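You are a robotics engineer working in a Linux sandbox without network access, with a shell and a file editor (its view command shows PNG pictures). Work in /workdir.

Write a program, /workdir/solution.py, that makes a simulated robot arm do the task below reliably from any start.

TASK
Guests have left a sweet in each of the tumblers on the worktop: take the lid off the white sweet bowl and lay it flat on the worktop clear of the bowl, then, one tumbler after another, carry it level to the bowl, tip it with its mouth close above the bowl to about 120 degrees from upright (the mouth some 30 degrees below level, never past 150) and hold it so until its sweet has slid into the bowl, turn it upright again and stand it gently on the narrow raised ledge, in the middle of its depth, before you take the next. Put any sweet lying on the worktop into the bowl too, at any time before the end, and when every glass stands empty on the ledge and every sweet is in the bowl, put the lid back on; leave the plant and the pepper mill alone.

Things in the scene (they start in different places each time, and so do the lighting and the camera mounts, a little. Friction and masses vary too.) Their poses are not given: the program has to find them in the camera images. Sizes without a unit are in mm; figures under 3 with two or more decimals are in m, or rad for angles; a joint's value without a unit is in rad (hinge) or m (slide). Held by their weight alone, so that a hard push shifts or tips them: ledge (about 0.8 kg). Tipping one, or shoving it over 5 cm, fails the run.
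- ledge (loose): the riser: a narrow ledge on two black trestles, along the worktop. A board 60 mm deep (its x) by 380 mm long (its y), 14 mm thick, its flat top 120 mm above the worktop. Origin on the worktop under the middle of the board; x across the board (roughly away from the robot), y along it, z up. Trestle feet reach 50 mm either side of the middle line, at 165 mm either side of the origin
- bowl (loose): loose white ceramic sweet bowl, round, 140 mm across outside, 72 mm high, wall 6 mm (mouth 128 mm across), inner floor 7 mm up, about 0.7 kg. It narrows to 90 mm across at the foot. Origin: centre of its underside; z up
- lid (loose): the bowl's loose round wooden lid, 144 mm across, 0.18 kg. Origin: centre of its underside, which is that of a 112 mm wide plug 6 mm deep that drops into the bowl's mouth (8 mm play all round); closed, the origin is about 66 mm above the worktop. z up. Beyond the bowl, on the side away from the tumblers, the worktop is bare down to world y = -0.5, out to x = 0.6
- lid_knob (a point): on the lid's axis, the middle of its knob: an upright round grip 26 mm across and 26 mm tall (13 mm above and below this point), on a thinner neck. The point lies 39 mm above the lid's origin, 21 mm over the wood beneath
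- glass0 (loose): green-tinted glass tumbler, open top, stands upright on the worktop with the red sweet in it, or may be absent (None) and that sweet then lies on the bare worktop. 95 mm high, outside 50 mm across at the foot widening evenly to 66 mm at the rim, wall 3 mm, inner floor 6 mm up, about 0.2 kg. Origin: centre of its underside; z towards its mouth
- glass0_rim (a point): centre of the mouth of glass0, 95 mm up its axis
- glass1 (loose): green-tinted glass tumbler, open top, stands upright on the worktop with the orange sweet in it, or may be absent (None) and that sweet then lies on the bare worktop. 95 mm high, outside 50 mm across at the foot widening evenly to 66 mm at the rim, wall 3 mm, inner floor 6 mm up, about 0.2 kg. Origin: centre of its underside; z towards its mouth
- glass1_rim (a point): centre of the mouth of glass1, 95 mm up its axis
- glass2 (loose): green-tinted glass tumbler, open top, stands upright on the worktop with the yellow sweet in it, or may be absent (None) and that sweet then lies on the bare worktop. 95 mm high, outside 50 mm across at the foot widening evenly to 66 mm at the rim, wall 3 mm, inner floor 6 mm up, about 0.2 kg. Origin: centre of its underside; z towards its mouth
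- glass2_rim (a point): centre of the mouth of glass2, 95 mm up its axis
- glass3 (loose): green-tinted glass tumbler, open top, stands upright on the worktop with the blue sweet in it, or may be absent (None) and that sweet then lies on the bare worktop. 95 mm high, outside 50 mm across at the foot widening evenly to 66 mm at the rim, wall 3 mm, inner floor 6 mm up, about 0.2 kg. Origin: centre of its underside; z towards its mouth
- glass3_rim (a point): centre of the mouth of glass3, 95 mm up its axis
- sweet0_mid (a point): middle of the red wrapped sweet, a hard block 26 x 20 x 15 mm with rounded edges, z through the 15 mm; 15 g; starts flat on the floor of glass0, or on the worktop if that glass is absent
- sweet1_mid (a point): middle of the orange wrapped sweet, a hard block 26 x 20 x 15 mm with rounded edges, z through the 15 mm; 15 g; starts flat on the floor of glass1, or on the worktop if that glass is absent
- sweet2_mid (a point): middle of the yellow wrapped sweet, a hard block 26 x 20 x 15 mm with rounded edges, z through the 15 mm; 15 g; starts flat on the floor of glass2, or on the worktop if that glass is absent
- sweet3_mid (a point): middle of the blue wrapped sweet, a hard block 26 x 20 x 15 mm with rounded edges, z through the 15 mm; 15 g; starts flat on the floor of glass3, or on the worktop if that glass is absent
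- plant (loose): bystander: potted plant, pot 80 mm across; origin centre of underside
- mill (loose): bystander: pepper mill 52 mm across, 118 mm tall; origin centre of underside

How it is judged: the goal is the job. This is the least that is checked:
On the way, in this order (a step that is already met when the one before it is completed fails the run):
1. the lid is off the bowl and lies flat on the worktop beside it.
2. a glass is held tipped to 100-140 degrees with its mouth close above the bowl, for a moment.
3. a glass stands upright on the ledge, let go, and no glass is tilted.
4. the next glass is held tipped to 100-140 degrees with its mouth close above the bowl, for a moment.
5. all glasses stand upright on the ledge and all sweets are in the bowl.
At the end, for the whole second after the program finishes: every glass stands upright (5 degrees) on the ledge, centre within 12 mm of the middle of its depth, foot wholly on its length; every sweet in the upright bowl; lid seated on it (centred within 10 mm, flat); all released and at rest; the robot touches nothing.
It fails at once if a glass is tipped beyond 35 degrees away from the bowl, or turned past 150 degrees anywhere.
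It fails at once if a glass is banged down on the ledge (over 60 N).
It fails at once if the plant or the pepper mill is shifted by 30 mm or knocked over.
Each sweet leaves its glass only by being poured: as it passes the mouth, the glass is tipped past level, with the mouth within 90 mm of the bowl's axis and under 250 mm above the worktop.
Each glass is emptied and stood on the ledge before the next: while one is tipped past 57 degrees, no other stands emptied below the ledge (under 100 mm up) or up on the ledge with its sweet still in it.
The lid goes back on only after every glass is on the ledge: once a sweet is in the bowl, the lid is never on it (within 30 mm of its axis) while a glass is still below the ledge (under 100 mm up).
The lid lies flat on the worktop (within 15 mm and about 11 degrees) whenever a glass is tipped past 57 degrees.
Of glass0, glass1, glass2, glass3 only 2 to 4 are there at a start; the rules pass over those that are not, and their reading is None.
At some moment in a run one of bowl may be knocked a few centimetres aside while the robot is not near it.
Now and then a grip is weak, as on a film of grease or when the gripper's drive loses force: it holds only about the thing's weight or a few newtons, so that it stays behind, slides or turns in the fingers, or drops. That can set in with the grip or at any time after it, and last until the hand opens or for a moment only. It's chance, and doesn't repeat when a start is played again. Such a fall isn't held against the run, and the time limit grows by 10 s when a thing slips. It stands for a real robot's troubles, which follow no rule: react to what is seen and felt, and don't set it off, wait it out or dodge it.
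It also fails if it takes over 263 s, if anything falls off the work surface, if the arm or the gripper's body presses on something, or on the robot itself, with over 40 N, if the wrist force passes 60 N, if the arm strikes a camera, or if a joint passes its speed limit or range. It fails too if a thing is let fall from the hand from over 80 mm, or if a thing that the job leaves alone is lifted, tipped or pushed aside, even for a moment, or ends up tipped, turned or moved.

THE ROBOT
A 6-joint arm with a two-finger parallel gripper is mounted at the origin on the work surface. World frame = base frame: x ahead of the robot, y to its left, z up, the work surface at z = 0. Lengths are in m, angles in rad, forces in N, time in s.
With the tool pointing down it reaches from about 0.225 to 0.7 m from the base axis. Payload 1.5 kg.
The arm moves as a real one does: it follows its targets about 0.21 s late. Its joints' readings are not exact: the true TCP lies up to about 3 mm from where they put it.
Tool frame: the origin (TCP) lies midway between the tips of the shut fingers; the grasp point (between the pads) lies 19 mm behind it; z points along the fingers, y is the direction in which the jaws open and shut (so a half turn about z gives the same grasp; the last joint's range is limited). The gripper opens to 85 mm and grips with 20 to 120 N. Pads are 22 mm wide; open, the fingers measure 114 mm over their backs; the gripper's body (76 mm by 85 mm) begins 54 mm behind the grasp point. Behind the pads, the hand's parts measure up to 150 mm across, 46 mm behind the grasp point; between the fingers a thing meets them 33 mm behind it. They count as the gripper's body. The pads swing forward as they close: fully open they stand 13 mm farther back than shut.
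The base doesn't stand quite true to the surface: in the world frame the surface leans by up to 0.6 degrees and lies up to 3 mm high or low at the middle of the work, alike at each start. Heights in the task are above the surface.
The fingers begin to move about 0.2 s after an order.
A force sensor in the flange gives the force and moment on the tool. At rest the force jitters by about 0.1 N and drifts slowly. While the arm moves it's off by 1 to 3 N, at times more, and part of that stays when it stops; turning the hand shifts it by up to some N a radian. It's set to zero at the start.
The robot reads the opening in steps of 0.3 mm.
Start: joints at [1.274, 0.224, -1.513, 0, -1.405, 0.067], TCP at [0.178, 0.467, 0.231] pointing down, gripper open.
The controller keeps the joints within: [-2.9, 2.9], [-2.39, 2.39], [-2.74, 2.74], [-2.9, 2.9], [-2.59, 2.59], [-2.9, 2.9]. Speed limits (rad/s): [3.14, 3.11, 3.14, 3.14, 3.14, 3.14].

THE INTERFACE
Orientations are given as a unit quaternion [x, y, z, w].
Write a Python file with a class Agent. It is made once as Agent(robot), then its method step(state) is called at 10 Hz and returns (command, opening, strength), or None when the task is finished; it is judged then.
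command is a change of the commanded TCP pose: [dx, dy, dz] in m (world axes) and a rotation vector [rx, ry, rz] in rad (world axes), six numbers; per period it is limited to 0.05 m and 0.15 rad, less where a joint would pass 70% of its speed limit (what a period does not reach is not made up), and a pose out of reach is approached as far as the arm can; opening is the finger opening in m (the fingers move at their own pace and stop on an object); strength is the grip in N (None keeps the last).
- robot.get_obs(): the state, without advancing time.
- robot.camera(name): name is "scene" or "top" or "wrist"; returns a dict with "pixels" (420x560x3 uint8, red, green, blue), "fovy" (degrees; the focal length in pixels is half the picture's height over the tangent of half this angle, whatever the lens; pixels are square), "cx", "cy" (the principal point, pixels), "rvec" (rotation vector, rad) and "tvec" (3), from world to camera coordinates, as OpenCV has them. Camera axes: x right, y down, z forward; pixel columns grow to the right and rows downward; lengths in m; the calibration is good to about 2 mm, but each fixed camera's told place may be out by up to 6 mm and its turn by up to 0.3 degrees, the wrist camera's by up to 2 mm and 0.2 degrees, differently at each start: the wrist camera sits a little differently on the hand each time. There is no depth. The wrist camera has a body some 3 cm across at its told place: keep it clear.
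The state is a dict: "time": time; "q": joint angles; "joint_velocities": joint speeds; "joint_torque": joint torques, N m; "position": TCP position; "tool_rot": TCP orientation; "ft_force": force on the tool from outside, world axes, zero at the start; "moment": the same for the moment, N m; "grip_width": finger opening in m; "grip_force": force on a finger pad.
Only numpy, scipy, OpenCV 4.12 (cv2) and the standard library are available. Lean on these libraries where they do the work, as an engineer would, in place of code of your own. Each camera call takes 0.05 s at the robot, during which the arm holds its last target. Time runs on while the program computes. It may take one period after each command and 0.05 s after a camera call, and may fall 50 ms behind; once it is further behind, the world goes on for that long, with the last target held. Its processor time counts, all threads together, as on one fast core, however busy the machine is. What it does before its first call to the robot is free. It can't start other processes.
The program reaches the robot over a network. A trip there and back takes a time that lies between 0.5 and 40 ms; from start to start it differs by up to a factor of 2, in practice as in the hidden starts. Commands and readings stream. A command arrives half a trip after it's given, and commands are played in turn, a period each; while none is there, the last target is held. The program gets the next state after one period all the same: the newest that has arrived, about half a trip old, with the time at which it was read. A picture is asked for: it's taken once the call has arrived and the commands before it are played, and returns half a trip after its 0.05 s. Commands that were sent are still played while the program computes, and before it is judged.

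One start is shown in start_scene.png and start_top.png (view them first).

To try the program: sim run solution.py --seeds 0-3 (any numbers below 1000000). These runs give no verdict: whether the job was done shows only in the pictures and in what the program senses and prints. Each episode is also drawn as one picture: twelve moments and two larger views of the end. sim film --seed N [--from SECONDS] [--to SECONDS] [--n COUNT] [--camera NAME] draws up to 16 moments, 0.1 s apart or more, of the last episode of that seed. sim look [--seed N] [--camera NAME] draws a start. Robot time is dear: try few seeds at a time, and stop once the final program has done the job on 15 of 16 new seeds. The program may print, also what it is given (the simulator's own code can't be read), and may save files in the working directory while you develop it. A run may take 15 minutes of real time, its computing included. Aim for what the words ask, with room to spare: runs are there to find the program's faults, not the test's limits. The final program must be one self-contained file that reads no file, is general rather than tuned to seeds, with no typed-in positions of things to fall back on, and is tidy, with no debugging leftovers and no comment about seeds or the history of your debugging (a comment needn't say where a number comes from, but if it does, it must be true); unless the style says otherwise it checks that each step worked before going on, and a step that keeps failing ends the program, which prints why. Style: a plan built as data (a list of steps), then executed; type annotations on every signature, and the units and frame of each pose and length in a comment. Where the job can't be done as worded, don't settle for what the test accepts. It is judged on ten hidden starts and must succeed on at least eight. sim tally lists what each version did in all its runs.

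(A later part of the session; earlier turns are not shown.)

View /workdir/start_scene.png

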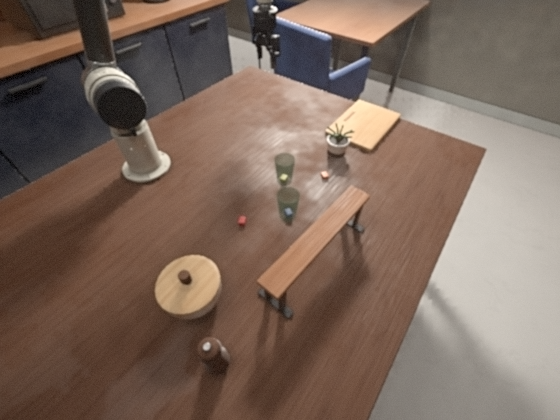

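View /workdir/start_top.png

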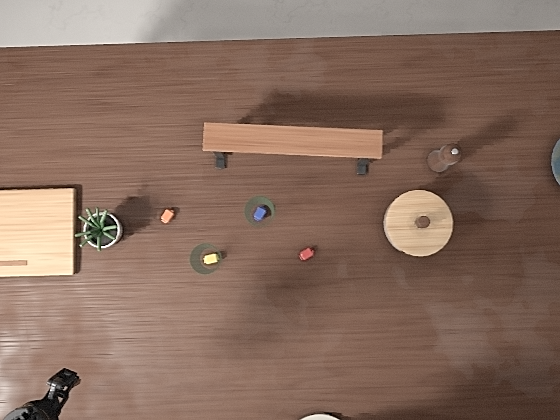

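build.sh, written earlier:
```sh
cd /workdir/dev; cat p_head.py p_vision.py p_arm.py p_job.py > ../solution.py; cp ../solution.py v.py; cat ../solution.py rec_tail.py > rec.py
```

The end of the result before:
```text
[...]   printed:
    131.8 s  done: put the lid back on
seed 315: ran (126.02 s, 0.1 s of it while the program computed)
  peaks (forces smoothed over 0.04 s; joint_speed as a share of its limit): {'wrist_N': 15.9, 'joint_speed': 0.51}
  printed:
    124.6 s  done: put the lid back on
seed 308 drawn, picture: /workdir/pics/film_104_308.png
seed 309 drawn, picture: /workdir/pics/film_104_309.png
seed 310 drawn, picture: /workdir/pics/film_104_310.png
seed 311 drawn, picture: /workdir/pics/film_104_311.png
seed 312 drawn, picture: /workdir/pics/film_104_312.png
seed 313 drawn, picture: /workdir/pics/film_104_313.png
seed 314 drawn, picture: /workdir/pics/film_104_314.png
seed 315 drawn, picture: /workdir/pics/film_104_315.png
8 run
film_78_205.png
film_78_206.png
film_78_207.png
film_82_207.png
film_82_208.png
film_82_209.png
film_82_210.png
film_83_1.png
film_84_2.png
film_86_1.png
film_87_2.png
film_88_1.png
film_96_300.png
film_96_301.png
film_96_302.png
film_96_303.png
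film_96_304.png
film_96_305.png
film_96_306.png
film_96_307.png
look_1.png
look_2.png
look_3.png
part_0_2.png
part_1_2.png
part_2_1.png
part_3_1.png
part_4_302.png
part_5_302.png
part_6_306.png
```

```bash
cd /workdir; python3 -c "
import cv2,numpy as np
ims=[cv2.imread(f'pics/film_104_{s}.png') for s in range(308,316)]
print(ims[0].shape)
t=[i[675:,600:][60:400,100:600] for i in ims]
s=[i[675:,:600][60:400,50:550] for i in ims]
cv2.imwrite('dev/ends2.png',np.vstack([np.hstack(t[:4]),np.hstack(t[4:])]))
cv2.imwrite('dev/ends2s.png',np.vstack([np.hstack(s[:4]),np.hstack(s[4:])]))
"; sed -n '/seed 311: /,/seed 313: /p' dev/final2.txt; sim tally | tail -15
```

View /workdir/dev/ends2.png

```bash
cd /workdir; sim film --seed 311 --from 84 --to 114 --n 16; sim film --seed 312 --from 52 --to 82 --n 16
```

```text
(1125, 1200, 3)
seed 311: ran (145.51 s, 0.12 s of it while the program computed)
  peaks (forces smoothed over 0.04 s; joint_speed as a share of its limit): {'wrist_N': 20.57, 'joint_speed': 0.51}
  printed:
      0.1 s  done: survey the worktop
      3.4 s  done: measure the ledge
     17.7 s  done: take the lid off
     19.7 s  done: measure the bowl
     43.6 s  done: empty the glass with the red sweet and stand it on the ledge
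     67.6 s  done: empty the glass with the yellow sweet and stand it on the ledge
     91.3 s  done: empty the glass with the blue sweet and stand it on the ledge
     98.2 s  failed: empty the glass with the orange sweet and stand it on the ledge: the glass slips in the fingers
    127.7 s  done: empty the glass with the orange sweet and stand it on the ledge
    130.2 s  done: see that every sweet is in the bowl
    130.2 s  done: see that glass 1 still stands on the ledge
    130.2 s  done: see that glass 2 still stands on the ledge
    130.2 s  done: see that glass 3 still stands on the ledge
    130.2 s  done: see that glass 4 still stands on the ledge
    144.1 s  done: put the lid back on
seed 312: ran (131.03 s, 0.38 s of it while the program computed)
  peaks (forces smoothed over 0.04 s; joint_speed as a share of its limit): {'wrist_N': 19.77, 'joint_speed': 0.51}
  printed:
      0.1 s  done: survey the worktop
      3.4 s  done: measure the ledge
     17.5 s  done: take the lid off
     19.6 s  done: measure the bowl
     38.0 s  done: put the loose blue sweet in the bowl
     61.2 s  done: empty the glass with the yellow sweet and stand it on the ledge
     65.9 s  failed: empty the glass with the orange sweet and stand it on the ledge: the glass slips in the fingers
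     89.7 s  done: empty the glass with the orange sweet and stand it on the ledge
    113.2 s  done: empty the glass with the red sweet and stand it on the ledge
    115.5 s  done: see that every sweet is in the bowl
    115.5 s  done: see that glass 1 still stands on the ledge
    115.5 s  done: see that glass 2 still stands on the ledge
    115.5 s  done: see that glass 3 still stands on the ledge
    129.7 s  done: put the lid back on
seed 313: ran (122.78 s, 0.4 s of it while the program computed)
versions 1-12: 68 runs
version 13, dev/rec.py: 4 runs, on seeds 200-203; peak wrist force 16 N, highest fall 78 mm, largest shift of a thing to be left alone 0 mm
version 14, dev/i2.py: 1 runs, on seeds 6; peak wrist force 10 N, highest fall 55 mm, largest shift of a thing to be left alone 0 mm
version 15, dev/i1.py: 1 runs, on seeds 5; peak wrist force 13 N, highest fall 25 mm, largest shift of a thing to be left alone 0 mm
version 16, dev/rec.py: 4 runs, on seeds 204-207; peak wrist force 21 N, highest fall 65 mm, largest shift of a thing to be left alone 0 mm
version 17, dev/rec.py: 4 runs, on seeds 207-210; peak wrist force 20 N, highest fall 67 mm, largest shift of a thing to be left alone 0 mm
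version 18, dev/i2.py: 1 runs, on seeds 2; peak wrist force 15 N, highest fall 61 mm, largest shift of a thing to be left alone 0 mm
version 19, dev/i1.py: 1 runs, on seeds 1; peak wrist force 14 N, highest fall 77 mm, largest shift of a thing to be left alone 0 mm
version 20, i1.py: 1 runs, on seeds 1; peak wrist force 13 N, highest fall 66 mm, largest shift of a thing to be left alone 0 mm
version 21, dev/i1.py: 1 runs, on seeds 1; peak wrist force 13 N, highest fall 66 mm, largest shift of a thing to be left alone 0 mm
version 22, dev/i2.py: 1 runs, on seeds 2; peak wrist force 15 N, highest fall 84 mm, largest shift of a thing to be left alone 0 mm
version 23, dev/i1.py: 1 runs, on seeds 1; peak wrist force 15 N, highest fall 66 mm, largest shift of a thing to be left alone 0 mm
version 24, solution.py as it stands: 16 runs, on seeds 300-315; peak wrist force 22 N, highest fall 84 mm, largest shift of a thing to be left alone 0 mm
```

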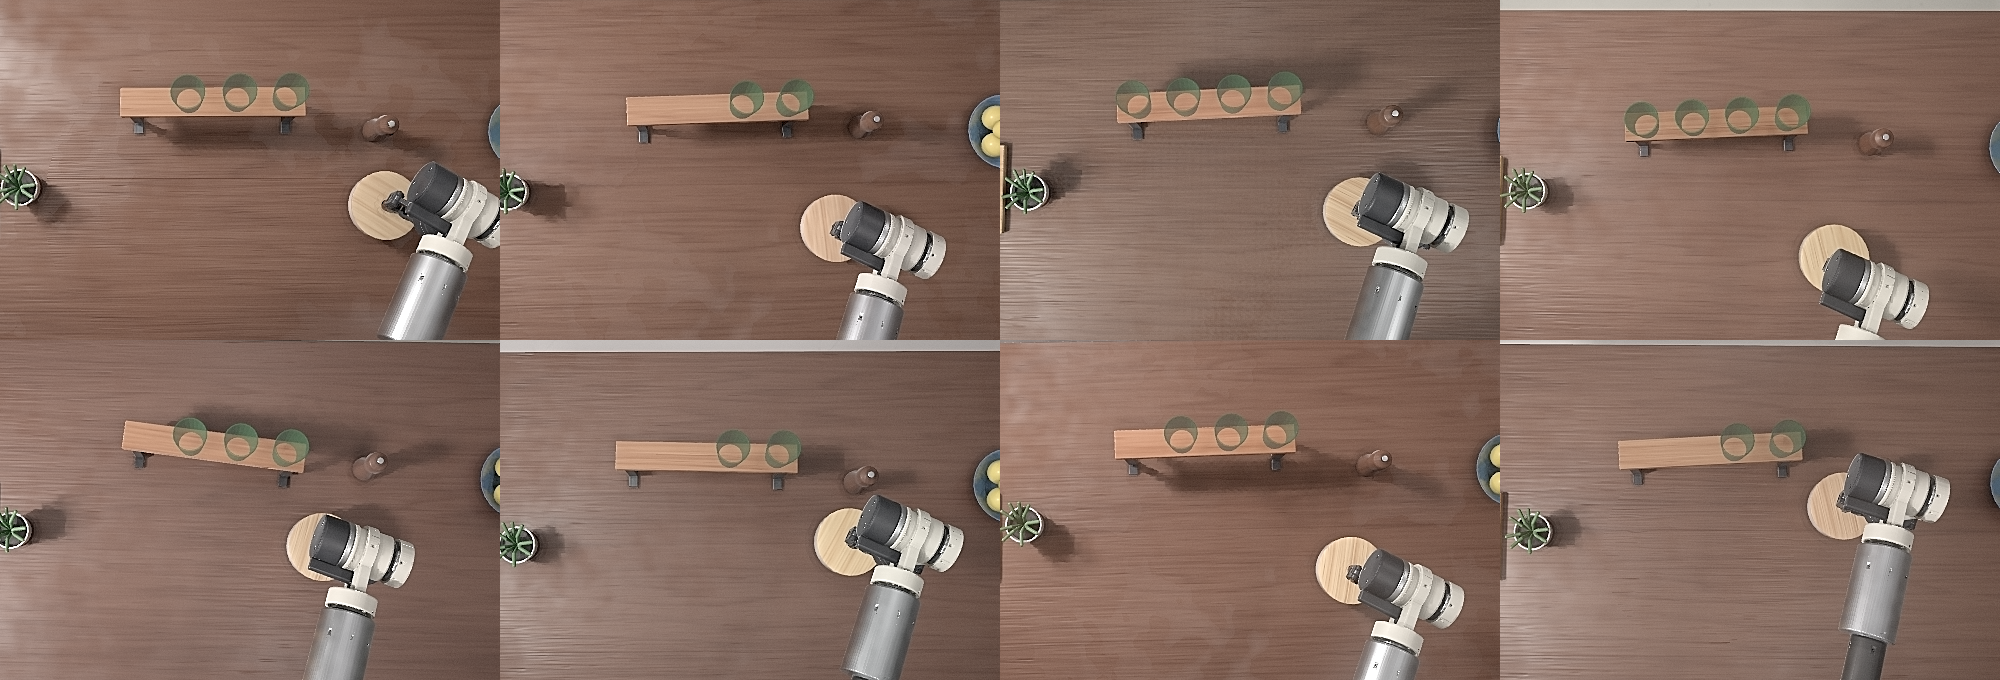

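```text
picture: /workdir/pics/part_7_311.png
picture: /workdir/pics/part_8_312.png
```

```bash
cd /workdir; sim tally --help 2>&1 | head -20; sim --help 2>&1 | head -40; sim tally | head -5; cat dev/p_job.py
```

View /workdir/pics/part_7_311.png

```bash
cd /workdir; cat dev/p_head.py; cat dev/final1.txt | grep -v "done: \(surv\|meas\|see that\)"; cat dev/build.sh
```

```text
usage: sim tally [-h] [program]

positional arguments:
  program

options:
  -h, --help  show this help message and exit
usage: sim [-h] {run,look,film,tally} ...

positional arguments:
  {run,look,film,tally}

options:
  -h, --help            show this help message and exit
versions 1-12: 68 runs
version 13, dev/rec.py: 4 runs, on seeds 200-203; peak wrist force 16 N, highest fall 78 mm, largest shift of a thing to be left alone 0 mm
version 14, dev/i2.py: 1 runs, on seeds 6; peak wrist force 10 N, highest fall 55 mm, largest shift of a thing to be left alone 0 mm
version 15, dev/i1.py: 1 runs, on seeds 5; peak wrist force 13 N, highest fall 25 mm, largest shift of a thing to be left alone 0 mm
version 16, dev/rec.py: 4 runs, on seeds 204-207; peak wrist force 21 N, highest fall 65 mm, largest shift of a thing to be left alone 0 mm
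# ------------------------------------------------------------------------------------- clearance

WRIST_CAMERA = np.array([0.077, -0.006, -0.142])  # tool frame, m
WRIST_GAZE = unit(np.array([-0.2, 0.0, 0.98]))  # a line of sight clear of the fingers, tool frame


@dataclass
class Block:
    """An upright obstacle: a level line segment, thickened by radius, from the worktop up to top."""
    centre: Array  # world, m
    radius: float  # m
    top: float  # world z, m
    half_length: Array = field(default_factory=lambda: np.zeros(3))  # centre to one end, world, m

    def distance(self, points: Array) -> Array:
        """Distances (m) from world points; negative inside."""
        offset, half = (points - self.centre)[:, :2], self.half_length[:2]
        along = np.clip(offset @ half / (half @ half + 1e-12), -1.0, 1.0)
        side = np.linalg.norm(offset - along[:, None] * half, axis=1) - self.radius
        above = points[:, 2] - self.top
        return np.hypot(np.maximum(side, 0), np.maximum(above, 0)) + np.minimum(np.maximum(side, above), 0)


@dataclass
class Basin:
    """The open bowl as an obstacle: a hollow shell."""
    centre: Array  # world, m

    def distance(self, points: Array) -> Array:
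        """Distances (m) from world points to the wall, whose middle is given as (radius, height)."""
        heights = np.linspace(0.004, BOWL_HEIGHT - 0.003, 20)
        wall = np.column_stack([np.interp(heights, [0.004, 0.015, 0.035, 0.069], [0.042, 0.053, 0.062, 0.067]),
                                heights])
        section = np.column_stack([np.linalg.norm((points - self.centre)[:, :2], axis=1), points[:, 2]])
        return cdist(section, wall).min(axis=1) - 0.003


Obstacle = Block | Basin
WORKTOP = Block(np.zeros(3), 2.0, 0.0)


def hand_spheres(opening: float) -> Array:
    """Spheres that roughly fill the hand, camera and wrist: x, y, z, radius (tool frame, m)."""
    share = opening / FULL_OPEN
    setback = 0.013 * share ** 2
    finger = [(x, opening / 2 + 0.007, -setback - z, 0.008) for x in (-0.005, 0.005) for z in (0.007, 0.022)]
    finger += [(0.0, opening / 2 + 0.012, -setback - 0.042, 0.016),
               (0.0, 0.044 + 0.015 * share, -0.068, 0.016), (0.0, 0.048, -0.098, 0.02)]
    trunk = [(0.0, 0.0, -z, 0.045) for z in (0.12, 0.17, 0.24)] + [(0.0, 0.0, -0.308, 0.075)]
    return np.array(finger + [(x, -y, z, r) for x, y, z, r in finger] + trunk + [(*WRIST_CAMERA, 0.018)])


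def clearance(poses: Iterable[Pose], spheres: Array, blocks: Sequence[Obstacle]) -> float:
    """The least distance (m) between the spheres, carried through the poses, and the blocks."""
    centres = np.array([pose.to_world(spheres[:, :3]) for pose in poses])
    radii = np.tile(spheres[:, 3], len(centres))
    return min(float(np.min(block.distance(centres.reshape(-1, 3)) - radii)) for block in blocks)


def viewpoint(point: Array, distance: float, rotation: Rotation) -> Pose:
    """The pose from which the wrist camera sees a world point at this distance."""
    return pose_with(WRIST_CAMERA + distance * WRIST_GAZE, point, rotation)


# -------------------------------------------------------------------------------- a glass in hand

# The glass is gripped from the side with the fingers slanting down, so that rolling the hand
# pours it clear of the fingers. The hand points to the left of the line from the base, which keeps
# the wrist away from its straight (singular) position.
GRIP_SLANT, GRIP_SKEW = np.radians(55), np.radians(35)
GLASS_GRIP_HEIGHT = 0.062  # up the glass's axis, m
POUR_TILT, STUBBORN_TILT = np.radians(120), np.radians(133)
TIP_RATE = 1.35  # rad/s
OVER_BOWL, OVER_LEDGE = BOWL_HEIGHT + 0.018, LEDGE_HEIGHT + 0.018  # least world z of a load there, m


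@dataclass(frozen=True)
class Hold:
    """How a glass sits in the hand."""
    point: Array  # the point GLASS_GRIP_HEIGHT up its axis, tool frame, m
    slant: float  # the hand's slant at which it is upright

    @property
    def axis(self) -> Array:
        """Towards the mouth, tool frame."""
        return np.array([np.sin(self.slant), 0.0, -np.cos(self.slant)])

    @property
    def foot(self) -> Array:
        """Middle of the underside, tool frame, m."""
        return self.point - GLASS_GRIP_HEIGHT * self.axis

    def upright(self, foot: Array, yaw: float) -> Pose:
        """The pose that holds the glass upright with its foot at a world point."""
        return pose_with(self.foot, foot, hand(yaw, self.slant))

    def placed(self, pose: Pose) -> tuple[Array, Array]:
        """The glass's foot and axis in the world."""
        return pose.to_world(self.foot), pose.rotation.apply(self.axis)

    def spheres(self) -> Array:
        """Spheres that roughly fill the hand and the glass: x, y, z, radius (tool frame, m)."""
        surface = glass_silhouette(self.foot, self.axis)[0][0][::4]
        return np.vstack([hand_spheres(0.06), np.pad(surface, ((0, 0), (0, 1)))])

    def differs(self, other: Hold, shift: float, degrees: float) -> bool:
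        """Whether the glass sits more than shift (m) or degrees away in the other hold."""
        return bool(np.linalg.norm(self.point - other.point) > shift
                    or abs(self.slant - other.slant) > np.radians(degrees))


def planned_hold(slant: float, height: float, depth: float) -> Hold:
    """The hold whose fingers cross the glass's axis at this height, depth (m) behind the TCP."""
    axis = Hold(np.zeros(3), slant).axis
    return Hold(-depth * UP + (GLASS_GRIP_HEIGHT - height) * axis, slant)


NOMINAL_HOLD = planned_hold(GRIP_SLANT, GLASS_GRIP_HEIGHT, 0.019)
# For a fallen glass: higher and steeper ones if it stands hemmed in, squarer ones if it lies.
STANDING_HOLDS = [NOMINAL_HOLD, planned_hold(GRIP_SLANT, 0.075, 0.018), planned_hold(np.radians(25), 0.075, 0.016)]
LYING_HOLDS = [NOMINAL_HOLD, *(planned_hold(np.radians(slant), height, 0.012)
                               for slant, height in ((72, 0.05), (55, 0.05), (72, 0.065), (30, 0.075)))]


def pour_path(hold: Hold, bowl: Array, tilt: float, skew: float) -> list[Pose]:
    """Poses from upright to the tilt, with the mouth over the bowl (world) and as low as is safe."""
    last_slant = max(np.radians(72), tilt + np.radians(7) - hold.slant)
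    last_roll = np.arccos((np.cos(tilt) - np.cos(hold.slant) * np.cos(last_slant))
                          / (np.sin(hold.slant) * np.sin(last_slant)))
    mouth = hold.foot + GLASS_HEIGHT * hold.axis
    spheres = hold.spheres()
    path = []
    for share in np.linspace(0.0, 1.0, 24):
        rotation = hand(azimuth(bowl) + skew, hold.slant + share * (last_slant - hold.slant),
                        share * last_roll)
        # The mouth stays a little short of the middle, as the sweet shoots forward.
        pose = pose_with(mouth, bowl - 0.010 * rotation.apply(hold.axis), rotation)
        lowest = np.min(pose.to_world(spheres[:, :3])[:, 2] - spheres[:, 3])
        path.append(pose.moved(UP * (OVER_BOWL - lowest)))
    return path


# ------------------------------------------------------------------------------------------- job

LID_IN_HAND = np.array([0.0, 0.0, LID_KNOB - 0.013])  # the held lid's origin, tool frame, m
SWEET_OPENING, KNOB_OPENING, IN_BOWL_OPENING = 0.048, 0.060, 0.074  # of the fingers, m
ASIDE = Pose(np.array([0.10, 0.36, 0.25]), hand(1.2))  # a hand pose (world) out of the cameras' way
LEDGE_PITCH, LEDGE_FIRST = 0.097, -0.143  # the glasses' places along the ledge, from its middle, m


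class Slipped(StepFailed):
    """The thing in the hand has moved in the fingers or left them."""


@dataclass
class Glass:
    colour: str  # of its sweet
    foot: Array  # where it stands or last stood, world, m
    axis: Array = field(default_factory=UP.copy)  # towards its mouth, world
    place: float = 0.0  # its place along the ledge, from the middle, m
    emptied: bool = False


@dataclass
class Step:
    """One entry of the plan. After a failed action, recover runs and the step starts again."""
    name: str
    actions: list[Callable[[], Motion]]
    recover: Callable[[], Motion]
    tries: int = 5


class Job:
    """What is known of the scene, and the actions that the plan is made of."""

    def __init__(self, robot: Any, arm: Arm) -> None:
        self.robot, self.arm = robot, arm
        self.ledge = np.zeros(3)  # world x, y (m) and the direction across it (rad)
        self.bowl = np.zeros(3)  # origin, world, m
        self.lid = np.zeros(3)  # origin where it lies or last lay, world, m
        self.seat_z: float | None = None  # world z of the lid's origin as first seen on the bowl
        self.glasses: list[Glass] = []
        self.loose_sweets: list[Sweet] = []
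        self.bystanders: list[Array] = []  # plants to keep clear of, world, m
        self.bias = {"top": np.zeros(3), "scene": np.zeros(3)}  # to add to what they see, world, m
        self.delivered: set[str] = set()  # colours of the sweets that were let go over the bowl
        self.gripped_at = arm.target  # where the hand last closed on something
        self.opened_to = FULL_OPEN  # and the opening, m, for which it had room there
        self.hold = NOMINAL_HOLD
        self.way_back: list[Pose] = []  # from tipped to upright, while a glass is being poured

    # ---- looking

    def view(self, camera: str) -> View:
        return View(self.robot.camera(camera))

    def look_from(self, pose: Pose) -> Motion:
        """Go to the pose; returns the wrist camera's view."""
        yield from self.travel(pose)
        return self.view("wrist")

    def survey(self) -> Motion:
        """Find everything roughly with the top camera."""
        yield from self.arm.wait(0.1)
        view = self.view("top")
        self.ledge = fit_outlines([view], "pale", ledge_outline, find_ledge(view), 0.012, 0.1).values
        lid = find_lid(view, LID_SEAT, 0.6)
        if lid is None:
            raise StepFailed("the lid is not to be seen")
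        self.bowl, self.lid = at_height(lid, 0.0), lid
        sweets = self.sweets_on_worktop(view)
        unseen = sorted(set(SWEET_HUES) - {sweet.colour for sweet in sweets})
        self.glasses = []
        for mouth in filter(in_reach, find_discs(view, view.green, GLASS_HEIGHT, GLASS_RIM_RADIUS, 0.08, 0.42)):
            fit = fit_outlines([view], "green", lambda p: glass_silhouette(at_height(p, 0.0)),
                               mouth[:2], 0.01, 0.025)
            inside = [sweet.colour for sweet in sweets if gap(sweet.position, fit.values) < GLASS_FOOT_RADIUS]
            if (inside and fit.support > 0.5) or (unseen and fit.support > 0.75):
                self.glasses.append(Glass((inside or unseen).pop(), at_height(fit.values, 0.0)))
        foliage = plan_map(view, cv2.GaussianBlur(view.green, (0, 0), 5.0), GLASS_HEIGHT)
        self.bystanders = [at_height(place, 0.0) for place in peaks(foliage, 0.07, 0.08)
                           if all(gap(place, known) > 0.05 for known in (*(glass.foot for glass in self.glasses),
                                                                         *(sweet.position for sweet in sweets)))]
        self.loose_sweets = [sweet for sweet in sweets if self.lies_free(sweet)]
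        count = len(self.glasses)
        if count < 2 or count + len(self.loose_sweets) != len(SWEET_HUES):
            raise StepFailed(f"{count} glasses and {len(self.loose_sweets)} loose sweets were seen")
        # The nearest glass goes first and farthest along the ledge, so that the hand, which comes
        # from the bowl's side, never has to pass another.
        self.glasses.sort(key=lambda glass: gap(glass.foot, self.bowl))
        for index, glass in enumerate(self.glasses):
            glass.place = LEDGE_FIRST + LEDGE_PITCH * (count - 1 - index)

    def sweets_on_worktop(self, view: View) -> list[Sweet]:
        """The sweets seen by a fixed camera, less the patches that belong to the ledge or lid."""
        def clear(sweet: Sweet) -> bool:
            pixel = view.project(sweet.position + SWEET_HEIGHT * UP)
            return (self.ledge_block().distance(view.on_plane(pixel[None], LEDGE_HEIGHT))[0] > 0.012
                    and gap(view.on_plane(pixel, self.lid[2] + LID_TOP), self.lid) > LID_RADIUS + 0.005)
        return [sweet for sweet in find_sweets(view) if in_reach(sweet.position) and clear(sweet)]

    def lies_free(self, sweet: Sweet) -> bool:
        """Whether the sweet is neither in the bowl nor in a glass."""
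        return (gap(sweet.position, self.bowl) > BOWL_RADIUS - 0.01
                and all(gap(sweet.position, glass.foot) > GLASS_RIM_RADIUS for glass in self.glasses))

    def measure_ledge(self) -> Motion:
        """Look at the ledge with the wrist camera, which is the accurate one."""
        middle = at_height(self.ledge, LEDGE_HEIGHT)
        view = yield from self.look_from(viewpoint(middle, 0.38, hand(self.ledge[2], np.radians(22))))
        fit = fit_outlines([view], "pale", ledge_outline, self.ledge, 0.022, 0.1)
        if fit.support < 0.6 or gap(fit.values, self.ledge) > 0.03:
            raise StepFailed("the wrist camera does not find the ledge's edges")
        self.bias["top"] = at_height(fit.values - self.ledge, 0.0)
        self.ledge = fit.values
        for point in [self.bowl, self.lid, *self.bystanders, *(glass.foot for glass in self.glasses),
                      *(sweet.position for sweet in self.loose_sweets)]:
            point += self.bias["top"]

    def spot_bowl(self, camera: str) -> Array | None:
        """The open bowl's origin as a fixed camera sees it, without that camera's bias."""
        view = self.view(camera)
        rims = [rim for rim in find_discs(view, view.white, BOWL_HEIGHT, BOWL_RADIUS, 0.4, 0.35)
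                if gap(rim, self.bowl) < 0.09]
        if not rims:
            return None
        fit = fit_outlines([view], "white", lambda p: bowl_outline(at_height(p, 0.0)), rims[0][:2], 0.01, 0.2)
        return at_height(fit.values, 0.0) if fit.support > 0.5 else None

    def track_bowl(self) -> bool:
        """Follow the open bowl if it has been knocked aside; True if it has."""
        for camera in ("scene", "top"):
            seen = self.spot_bowl(camera)
< truncated lines 293-710 >
...tart, start.towards(goal, 0.2).moved(each), start.towards(goal, 0.7).moved(each), goal]
                      for each in swerves]
            route = routes[self.roomiest([each[1:] for each in routes], self.hold.spheres(), self.obstacles(glass))]
            yield from self.arm.move(*route, speed=0.2)
            yield from self.arm.settle()
            if not self.track_bowl():
                break

    def sweet_share(self, glass: Glass) -> float:
        """Measure the hold; returns how much of the glass's floor shows its sweet's colour."""
        view = self.measure_hold()
        return colour_shares(view, glass_floor(*self.hold.placed(self.arm.pose)))[glass.colour]

    def shows_in_bowl(self, colour: str) -> bool:
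        """Whether the scene camera, which looks in under a raised glass, sees the colour in the bowl."""
        floor = circle(at_height(self.bowl - self.bias["scene"], 0.02), 0.045)
        return colour_shares(self.view("scene"), floor)[colour] > 0.025

    def pour(self, glass: Glass) -> Motion:
        """Tip the glass over the bowl until its sweet has left it, and turn it upright again."""
        arm, lifted = self.arm, self.hold
        full = self.sweet_share(glass)
        if self.hold.differs(lifted, 0.004, 5):
            raise Slipped("the glass moved in the fingers on the way to the bowl")
        for tilt in (POUR_TILT, STUBBORN_TILT, STUBBORN_TILT):
            path = self.plan_pour(glass, tilt)
            self.way_back = path[::-1]
            yield from arm.move(*path, turn_rate=TIP_RATE)
            yield from arm.wait(1.0)
            for _ in range(5):
                rim = glass_rim(*self.hold.placed(arm.pose))
                if colour_shares(self.view("wrist"), rim)[glass.colour] < 0.02:
                    break
                yield from arm.wait(0.4)
            yield from self.turn_upright()
            left = self.sweet_share(glass)
            if self.hold.differs(lifted, 0.008, 10):
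                raise Slipped("the glass moved in the fingers as it was tipped")
            # A sweet in the bowl may show through the glass's floor, but at under half the size.
            if left < max(0.6 * full, 0.1) or self.shows_in_bowl(glass.colour):
                glass.emptied = True
                self.delivered.add(glass.colour)
                return
        raise StepFailed("the sweet does not leave the glass")

    def turn_upright(self) -> Motion:
        """Go back along the pouring path and rise to the height for the ledge."""
        arm = self.arm
        nearest = int(np.argmin([(pose.rotation * arm.target.rotation.inv()).magnitude()
                                 for pose in self.way_back]))
        yield from arm.move(*self.way_back[nearest:], self.way_back[-1].moved(UP * (OVER_LEDGE - OVER_BOWL)),
                            turn_rate=TIP_RATE)
        self.way_back = []
        yield from arm.settle()

    def stand_on_ledge(self, glass: Glass) -> Motion:
        """Carry the glass to the ledge's near end and just above the board to its place."""
        arm = self.arm
        spot = self.ledge_spot(glass)
        here = self.hold.placed(arm.target)[0]
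        spots = [spot] if self.ledge_block().distance(here[None])[0] < 0.03 else \
            [self.ledge_spot(glass, LEDGE_FIRST), spot]
        if here[2] < OVER_LEDGE - 0.004:
            yield from arm.move(arm.target.moved(UP * (OVER_LEDGE - here[2])), speed=0.12)
        yield from arm.move(*[self.hold.upright(at_height(each, OVER_LEDGE), self.hand_yaw(each))
                              for each in spots], speed=0.2)
        yield from self.set_glass_down(glass, spot)
        if not self.measure_glass(self.view("wrist"), glass):
            raise StepFailed("the glass does not stand on the ledge")
        if not self.stands_well(glass):
            raise StepFailed(f"the glass stands {gap(glass.foot, spot) * 1000:.0f} mm from its place")

    def stands_well(self, glass: Glass) -> bool:
        """Whether the glass is upright at its place, within 7 mm of the ledge's middle line."""
        miss = glass.foot - self.ledge_spot(glass)
        return bool(abs(miss @ heading(self.ledge[2])) < 0.007 and np.linalg.norm(miss) < 0.014
                    and tilt_of(glass.axis) == 0)

    def set_glass_down(self, glass: Glass, spot: Array) -> Motion:
        """Stand the glass, which hangs above the spot (world), on it and draw the hand back."""
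        arm = self.arm
        yaw = arm.target.yaw
        yield from arm.settle()
        for _ in range(3):
            before = self.hold
            self.measure_hold()
            hover = np.clip(self.hold.placed(arm.pose)[0][2] - spot[2], 0.002, 0.009)
            yield from arm.move(self.hold.upright(spot + hover * UP, yaw), speed=0.1)
            yield from arm.settle()
            if not self.hold.differs(before, 0.002, 2):
                break
        arm.watch = None
        if not (yield from arm.touch_down(0.019)):
            # A weak grip lets the glass ride up in the fingers without a push being felt.
            yield from arm.settle()
            self.measure_hold()
            if self.hold.placed(arm.pose)[0][2] < spot[2] - 0.006:
                raise StepFailed("there is nothing under the glass")
        glass.foot, glass.axis = at_height(spot, self.hold.placed(arm.pose)[0][2]), UP
        yield from self.release(FULL_OPEN, 0.085)
        yield from arm.settle()

    def free_spot(self, glass: Glass, here: Array) -> Array:
        """The place (world) nearest to here on the tumblers' part of the worktop with room to regrip."""
        blocks, below = self.obstacles(glass), at_height(here, 0.0)
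        spots = [below, *(spot for radius in np.arange(0.04, 0.25, 0.035) for spot in circle(below, radius, count=12))]
        spots = [spot for spot in spots
                 if 0.38 < np.hypot(*spot[:2]) < 0.66 and spot[0] < self.ledge[0] - 0.09 and spot[1] > self.bowl[1]
                 and gap(spot, self.bowl) > BOWL_RADIUS + 0.08
                 and min(block.distance(spot[None] + 0.01 * UP)[0] for block in blocks) > 0.055]
        approaches = [[self.hold.upright(at_height(spot, z), self.hand_yaw(spot)) for z in (here[2], 0.0)]
                      for spot in spots]
        return spots[self.roomiest(approaches, self.hold.spheres(), blocks)]

    def park_glass(self, glass: Glass) -> Motion:
        """Stand the glass on the nearest free place, to get a new grip on it."""
        arm = self.arm
        self.measure_hold()
        here = self.hold.placed(arm.pose)[0]
        along = (here - self.ledge_spot(glass, 0.0)) @ heading(self.ledge[2] + np.pi / 2)
        on_ledge = self.ledge_spot(glass, np.clip(along, LEDGE_FIRST, glass.place))
        if np.linalg.norm(here - glass.foot) < 0.03:
            spot = glass.foot
        elif glass.emptied and gap(here, on_ledge) < 0.1:
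            spot = on_ledge
        else:
            spot = self.free_spot(glass, here)
        if gap(here, spot) > 0.015:
            z = max(here[2], spot[2] + 0.018, OVER_BOWL if gap(here, self.bowl) < 0.1 else 0.0)
            yield from arm.move(self.hold.upright(at_height(here, z), arm.target.yaw),
                                self.hold.upright(at_height(spot, z), self.hand_yaw(spot)), speed=0.2)
        if here[2] > spot[2] + 0.04:
            yield from arm.move(self.hold.upright(spot + 0.03 * UP, self.hand_yaw(spot)), speed=0.15)
        yield from self.set_glass_down(glass, spot)

    def recover_glass(self, glass: Glass) -> Motion:
        """Stand the glass down for a new grip if it is still in the hand; else find it."""
        arm = self.arm
        arm.watch = None
        if arm.opening == 0 and arm.width > 0.05 and self.lifted():
            least = arm.width - 0.008

            def watch() -> None:
                if arm.width < least:
                    raise Slipped("the glass has left the fingers")
            arm.watch = watch
            try:
                yield from self.turn_upright() if self.way_back else arm.settle()
                yield from self.park_glass(glass)
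                return
            except Slipped as failure:
                print(f"{arm.state['time']:5.1f} s  {failure}")
                arm.watch = None
                yield from arm.settle()
                if arm.width > 0.05:  # still held, but not to be measured: put it down by touch alone
                    yield from arm.touch_down(arm.target.position[2] - 0.035, push=4.0, speed=0.018)
        self.way_back = []
        if arm.opening == 0 and not self.lifted():
            yield from self.release(self.opened_to, 0.08)
            return
        if arm.opening == 0:
            yield from self.release(self.opened_to, 0.03)
            yield from arm.move(arm.target.moved(0.06 * UP), speed=0.15)
        yield from self.find_glass(glass)

    def find_glass(self, glass: Glass) -> Motion:
        """Find a glass that may have fallen: roughly from above, then with the wrist camera."""
        yield from self.stand_aside()
        self.track_bowl()
        # The other green things, as (foot in the world, radius, height), m.
        others = [(other.foot, 0.045, 0.1) for other in self.glasses if other is not glass]
        others += [(place, 0.075, 0.13) for place in self.bystanders]

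        def known(shift: Array) -> list[Array]:
            return [np.vstack([circle(foot - shift + z * UP, radius) for z in (0.0, height)])
                    for foot, radius, height in others]

        def middle_seen(view: View, shift: Array) -> Array:
            pixel = green_patch(view, known(shift))
            if pixel is None:
                raise StepFailed("the glass is nowhere to be seen")
            high = view.on_plane(pixel, LEDGE_HEIGHT + GLASS_HEIGHT / 2) + shift
            on_ledge = self.ledge_block().distance(at_height(high, 0.0)[None])[0] < 0
            return high if on_ledge else view.on_plane(pixel, 0.042) + shift

        middle = middle_seen(self.view("top"), self.bias["top"])
        views = []
        for slant in np.radians([0, 40] if np.hypot(*middle[:2]) < 0.6 else [22, 55]):
            rotation = hand(azimuth(middle) + GRIP_SKEW, slant)
            views.append((yield from self.look_from(viewpoint(middle, 0.3, rotation))))
        middle = middle_seen(views[0], np.zeros(3))
        floor = LEDGE_HEIGHT if middle[2] > LEDGE_HEIGHT else 0.007 if gap(middle, self.bowl) < BOWL_RADIUS else 0.0
        standing = fit_outlines(views, "green", lambda p: glass_silhouette(at_height(p, floor)),
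                                middle[:2], 0.018, 0.025)
        support, foot, axis = standing.support, at_height(standing.values, floor), UP
        if support < 0.75:
            axes = [np.sin(tilt) * heading(yaw) + np.cos(tilt) * UP for tilt in np.radians([30, 75, 115])
                    for yaw in np.radians(np.arange(0, 360, 45))]
            fallen = max((fit_fallen_glass(views, middle, axis) for axis in axes), key=lambda found: found[0])
            if fallen[0] > support + 0.1:
                support, foot, axis = fallen
        if support < 0.45:
            raise StepFailed("the glass's shape is not to be made out")
        glass.foot, glass.axis = foot, axis
        glass.emptied &= gap(middle, self.bowl) > BOWL_RADIUS

    def confirm_glass(self, glass: Glass) -> Motion:
        """See from above that the glass still stands in its place, and put it back if not."""
        view, seen = self.view("top"), glass.foot - self.bias["top"]
        fit = fit_outlines([view], "green", lambda p: glass_silhouette(at_height(p, seen[2])), seen[:2], 0.01, 0.02)
        if self.stands_well(glass) and (fit.support < 0.5 or gap(fit.values, seen) > 0.008):
            yield from self.find_glass(glass)
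        yield from self.serve_glass(glass)

    def serve_glass(self, glass: Glass) -> Motion:
        """Do what is left of picking the glass up, emptying it and standing it on the ledge."""
        if glass.emptied and self.stands_well(glass):
            return
        yield from self.pick_up_glass(glass)
        if self.hold.differs(NOMINAL_HOLD, 0.018, 12):  # the grip on a fallen glass is not fit for pouring
            yield from self.park_glass(glass)
            yield from self.pick_up_glass(glass)
        if not glass.emptied:
            yield from self.carry_to_bowl(glass)
            yield from self.pour(glass)
        yield from self.stand_on_ledge(glass)

    # ---- the plan

    def opening_plan(self) -> list[Step]:
        return [Step("survey the worktop", [self.survey], self.pause),
                Step("measure the ledge", [self.measure_ledge], self.pause)]

    def main_plan(self) -> list[Step]:
        return [
            Step("take the lid off", [self.pick_up_lid, self.lay_lid_down, self.check_lid_off], self.recover_lid),
            Step("measure the bowl", [self.measure_bowl], self.pause),
            *(Step(f"put the loose {sweet.colour} sweet in the bowl", [partial(self.gather_sweet, sweet)],
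                   self.recover_sweet) for sweet in self.loose_sweets),
            *(Step(f"empty the glass with the {glass.colour} sweet and stand it on the ledge",
                   [partial(self.serve_glass, glass)], partial(self.recover_glass, glass))
              for glass in self.glasses),
            Step("see that every sweet is in the bowl", [self.gather_strays], self.recover_sweet),
            *(Step(f"see that glass {number} still stands on the ledge", [partial(self.confirm_glass, glass)],
                   partial(self.recover_glass, glass)) for number, glass in enumerate(self.glasses, 1)),
            Step("put the lid back on", [self.pick_up_lid, self.seat_lid, self.check_lid_on], self.recover_lid),
        ]

    def execute(self, step: Step) -> Motion:
        """Do a step, recovering and trying again when it fails; False if it keeps failing."""
        for attempt in range(step.tries):
            try:
                if attempt:
                    yield from step.recover()
                for action in step.actions:
                    yield from action()
                print(f"{self.arm.state['time']:5.1f} s  done: {step.name}")
                return True
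            except StepFailed as failure:
                print(f"{self.arm.state['time']:5.1f} s  failed: {step.name}: {failure}")
        print(f"Giving up: could not {step.name} in {step.tries} tries.")
        return False

    def run(self) -> Motion:
        for make_plan in (self.opening_plan, self.main_plan):
            for step in make_plan():
                if not (yield from self.execute(step)):
                    return


class Agent:
    def __init__(self, robot: Any) -> None:
        self.arm = Arm(robot.get_obs())
        self.job = Job(robot, self.arm)
        self.commands = self.job.run()

    def step(self, state: dict[str, Any]) -> Command | None:
        self.arm.state = state
        return next(self.commands, None)
```

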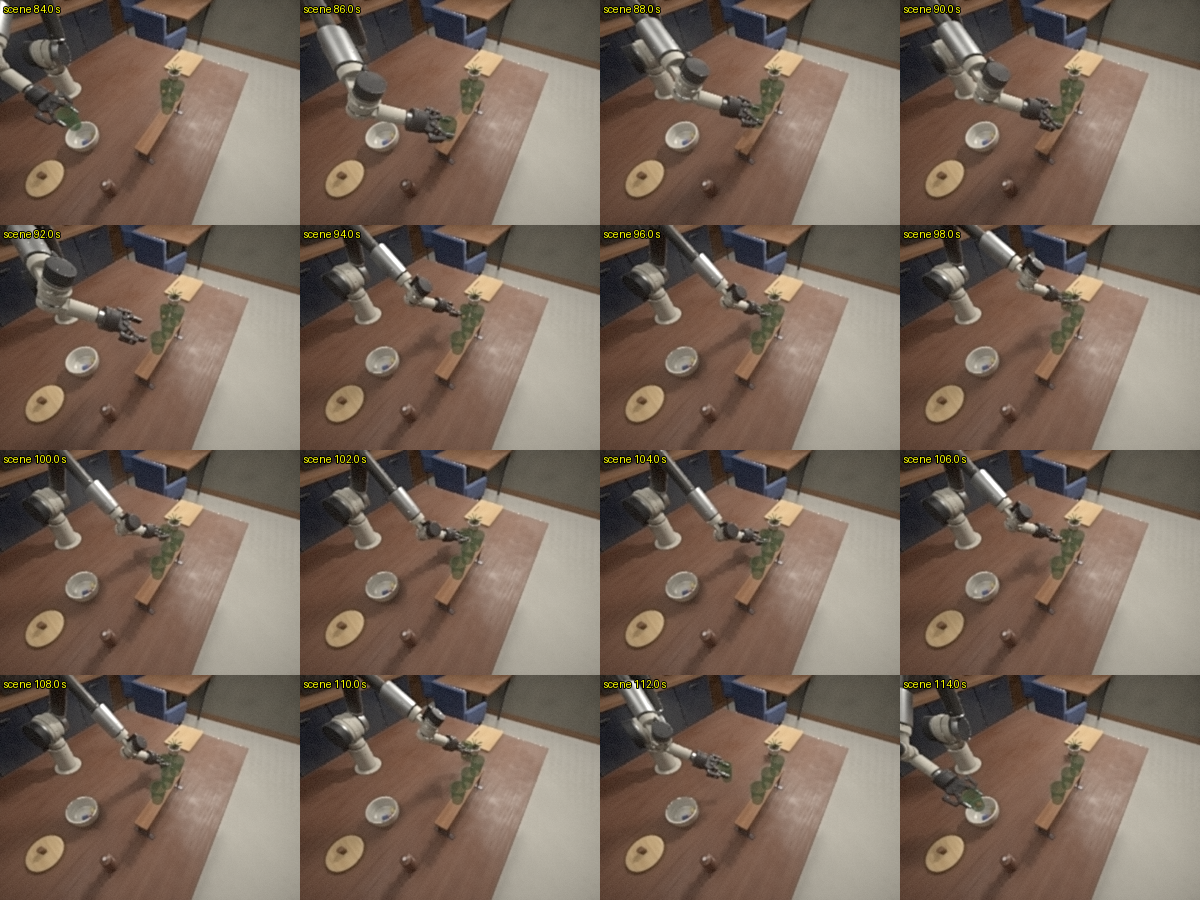

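```text
"""Pour the sweets from the tumblers into the sweet bowl and stand the tumblers on the ledge.

Conventions, unless a comment says otherwise: lengths in m, angles in rad, forces in N, times
in s; points and poses in the world (base) frame; "heights" are above the worktop. The tool frame
has its origin at the TCP, z along the fingers, y along the jaws' travel and x towards the camera.
"""
from __future__ import annotations

from dataclasses import dataclass, field
from functools import cached_property, partial
from typing import Any, Callable, Generator, Iterable, Sequence

import cv2
import numpy as np
from scipy.linalg import block_diag
from scipy.ndimage import map_coordinates
from scipy.optimize import approx_fprime
from scipy.spatial.distance import cdist
from scipy.spatial.transform import Rotation

Array = np.ndarray
Command = tuple[Array, float, float]  # TCP change (world, m and rad), opening (m), grip (N)
Motion = Generator[Command, None, Any]
# World points whose hull is an edge in the picture; +1 if it is brighter inside, -1 if darker.
Outline = tuple[Array, int]

UP = np.array([0.0, 0.0, 1.0])

# Sizes of the things, m; heights are from each thing's underside.
GLASS_HEIGHT, GLASS_FOOT_RADIUS, GLASS_RIM_RADIUS = 0.095, 0.025, 0.033
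BOWL_RADIUS, BOWL_HEIGHT = 0.070, 0.072
LID_RADIUS, LID_TOP, LID_KNOB, LID_SEAT = 0.072, 0.018, 0.039, 0.066
KNOB_RADIUS = 0.013
LEDGE_DEPTH, LEDGE_LENGTH, LEDGE_HEIGHT = 0.060, 0.380, 0.120
SWEET_HEIGHT = 0.015
SWEET_HUES = {"red": (-25, 11), "orange": (11, 33), "yellow": (33, 72), "blue": (195, 260)}  # degrees


class StepFailed(Exception):
    """A step did not work; the message says why."""


def unit(vector: Array) -> Array:
    return vector / np.linalg.norm(vector)


def heading(yaw: float) -> Array:
    """The level unit vector (world) at this angle from x."""
    return np.array([np.cos(yaw), np.sin(yaw), 0.0])


def azimuth(point: Array) -> float:
    return float(np.arctan2(point[1], point[0]))


def tilt_of(axis: Array) -> float:
    """Angle between a unit vector (world) and straight up."""
    return float(np.arccos(np.clip(axis[2], -1.0, 1.0)))


def gap(a: Array, b: Array) -> float:
    """Level distance between two points."""
    return float(np.linalg.norm(a[:2] - b[:2]))


def at_height(point: Array, z: float) -> Array:
    return np.array([point[0], point[1], z])


def in_reach(point: Array) -> bool:
    """Whether a world point is on the part of the worktop that the arm can work on."""
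    return bool(0.2 < np.hypot(point[0], point[1]) < 0.8 and point[0] > 0.15 and -0.52 < point[1] < 0.55)


def swing(axis: Array) -> Array:
    """Matrix of the shortest turn that takes z to the unit vector."""
    normal = np.array([-axis[1], axis[0], 0.0])
    return cv2.Rodrigues(normal * np.arctan2(np.hypot(*axis[:2]), axis[2]) / max(np.hypot(*axis[:2]), 1e-12))[0]


def circle(centre: Array, radius: float, axis: Array = UP, count: int = 48) -> Array:
    """Points (count x 3) of a circle, anticlockwise about its axis, in the frame of the centre."""
    angles = np.arange(count)[:, None] * (2 * np.pi / count)
    x, y, _ = swing(axis).T
    return centre + radius * (np.cos(angles) * x + np.sin(angles) * y)


seed 300: ran (126.26 s, 0.1 s of it while the program computed)
  peaks (forces smoothed over 0.04 s; joint_speed as a share of its limit): {'wrist_N': 21.16, 'joint_speed': 0.52}
  printed:
     17.5 s  done: take the lid off
     37.3 s  done: put the loose orange sweet in the bowl
     60.8 s  done: empty the glass with the red sweet and stand it on the ledge
     84.1 s  done: empty the glass with the blue sweet and stand it on the ledge
    108.7 s  done: empty the glass with the yellow sweet and stand it on the ledge
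    124.9 s  done: put the lid back on
seed 301: ran (137.79 s, 0.09 s of it while the program computed)
  peaks (forces smoothed over 0.04 s; joint_speed as a share of its limit): {'wrist_N': 9.62, 'joint_speed': 0.51}
  printed:
     17.5 s  done: take the lid off
     43.5 s  done: empty the glass with the blue sweet and stand it on the ledge
     66.6 s  done: empty the glass with the orange sweet and stand it on the ledge
     89.8 s  done: empty the glass with the yellow sweet and stand it on the ledge
    113.5 s  done: empty the glass with the red sweet and stand it on the ledge
    136.4 s  done: put the lid back on
seed 302: ran (172.18 s, 0.12 s of it while the program computed)
  peaks (forces smoothed over 0.04 s; joint_speed as a share of its limit): {'wrist_N': 20.71, 'joint_speed': 0.52}
  printed:
     17.6 s  done: take the lid off
     30.7 s  failed: put the loose blue sweet in the bowl: the sweet slips in the fingers
     51.4 s  failed: put the loose blue sweet in the bowl: the sweet slips in the fingers
     78.1 s  done: put the loose blue sweet in the bowl
    104.2 s  done: empty the glass with the yellow sweet and stand it on the ledge
    128.0 s  done: empty the glass with the red sweet and stand it on the ledge
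    154.5 s  done: empty the glass with the orange sweet and stand it on the ledge
    170.8 s  done: put the lid back on
seed 303: ran (123.29 s, 0.11 s of it while the program computed)
  peaks (forces smoothed over 0.04 s; joint_speed as a share of its limit): {'wrist_N': 21.09, 'joint_speed': 0.5}
  printed:
     17.6 s  done: take the lid off
     37.7 s  done: put the loose yellow sweet in the bowl
     57.7 s  done: put the loose orange sweet in the bowl
     81.2 s  done: empty the glass with the red sweet and stand it on the ledge
    105.4 s  done: empty the glass with the blue sweet and stand it on the ledge
    121.9 s  done: put the lid back on
seed 304: ran (127.61 s, 0.31 s of it while the program computed)
  peaks (forces smoothed over 0.04 s; joint_speed as a share of its limit): {'wrist_N': 17.37, 'joint_speed': 0.51}
  printed:
     17.6 s  done: take the lid off
     41.1 s  done: put the loose orange sweet in the bowl
     64.2 s  done: empty the glass with the yellow sweet and stand it on the ledge
     87.1 s  done: empty the glass with the red sweet and stand it on the ledge
    110.2 s  done: empty the glass with the blue sweet and stand it on the ledge
    126.2 s  done: put the lid back on
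seed 305: ran (135.42 s, 0.11 s of it while the program computed)
  peaks (forces smoothed over 0.04 s; joint_speed as a share of its limit): {'wrist_N': 15.85, 'joint_speed': 0.5}
  printed:
      9.3 s  failed: take the lid off: the lid slid down in the fingers
     24.2 s  done: take the lid off
     48.2 s  done: put the loose blue sweet in the bowl
     71.7 s  done: empty the glass with the red sweet and stand it on the ledge
     94.4 s  done: empty the glass with the yellow sweet and stand it on the ledge
    117.4 s  done: empty the glass with the orange sweet and stand it on the ledge
    134.0 s  done: put the lid back on
seed 306: ran (147.91 s, 0.09 s of it while the program computed)
  peaks (forces smoothed over 0.04 s; joint_speed as a share of its limit): {'wrist_N': 17.38, 'joint_speed': 0.5}
  printed:
      9.0 s  failed: take the lid off: the lid slid down in the fingers
     23.9 s  done: take the lid off
     45.1 s  done: put the loose yellow sweet in the bowl
     55.2 s  failed: put the loose red sweet in the bowl: the sweet slips in the fingers
     80.7 s  done: put the loose red sweet in the bowl
    106.8 s  done: empty the glass with the orange sweet and stand it on the ledge
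    130.4 s  done: empty the glass with the blue sweet and stand it on the ledge
    146.5 s  done: put the lid back on
seed 307: ran (123.25 s, 0.09 s of it while the program computed)
  peaks (forces smoothed over 0.04 s; joint_speed as a share of its limit): {'wrist_N': 15.93, 'joint_speed': 0.52}
  printed:
     17.6 s  done: take the lid off
     38.9 s  done: put the loose blue sweet in the bowl
     58.3 s  done: put the loose red sweet in the bowl
     81.5 s  done: empty the glass with the yellow sweet and stand it on the ledge
    105.6 s  done: empty the glass with the orange sweet and stand it on the ledge
    121.9 s  done: put the lid back on
seed 300 drawn, picture: /workdir/pics/film_96_300.png
seed 301 drawn, picture: /workdir/pics/film_96_301.png
seed 302 drawn, picture: /workdir/pics/film_96_302.png
seed 303 drawn, picture: /workdir/pics/film_96_303.png
seed 304 drawn, picture: /workdir/pics/film_96_304.png
seed 305 drawn, picture: /workdir/pics/film_96_305.png
seed 306 drawn, picture: /workdir/pics/film_96_306.png
seed 307 drawn, picture: /workdir/pics/film_96_307.png
8 run
cd /workdir/dev; cat p_head.py p_vision.py p_arm.py p_job.py > ../solution.py; cp ../solution.py v.py; cat ../solution.py rec_tail.py > rec.py
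mk(){ (cat rec.py; echo "FAULTS=$2"; cat inj_tail.py) > $1; }
```

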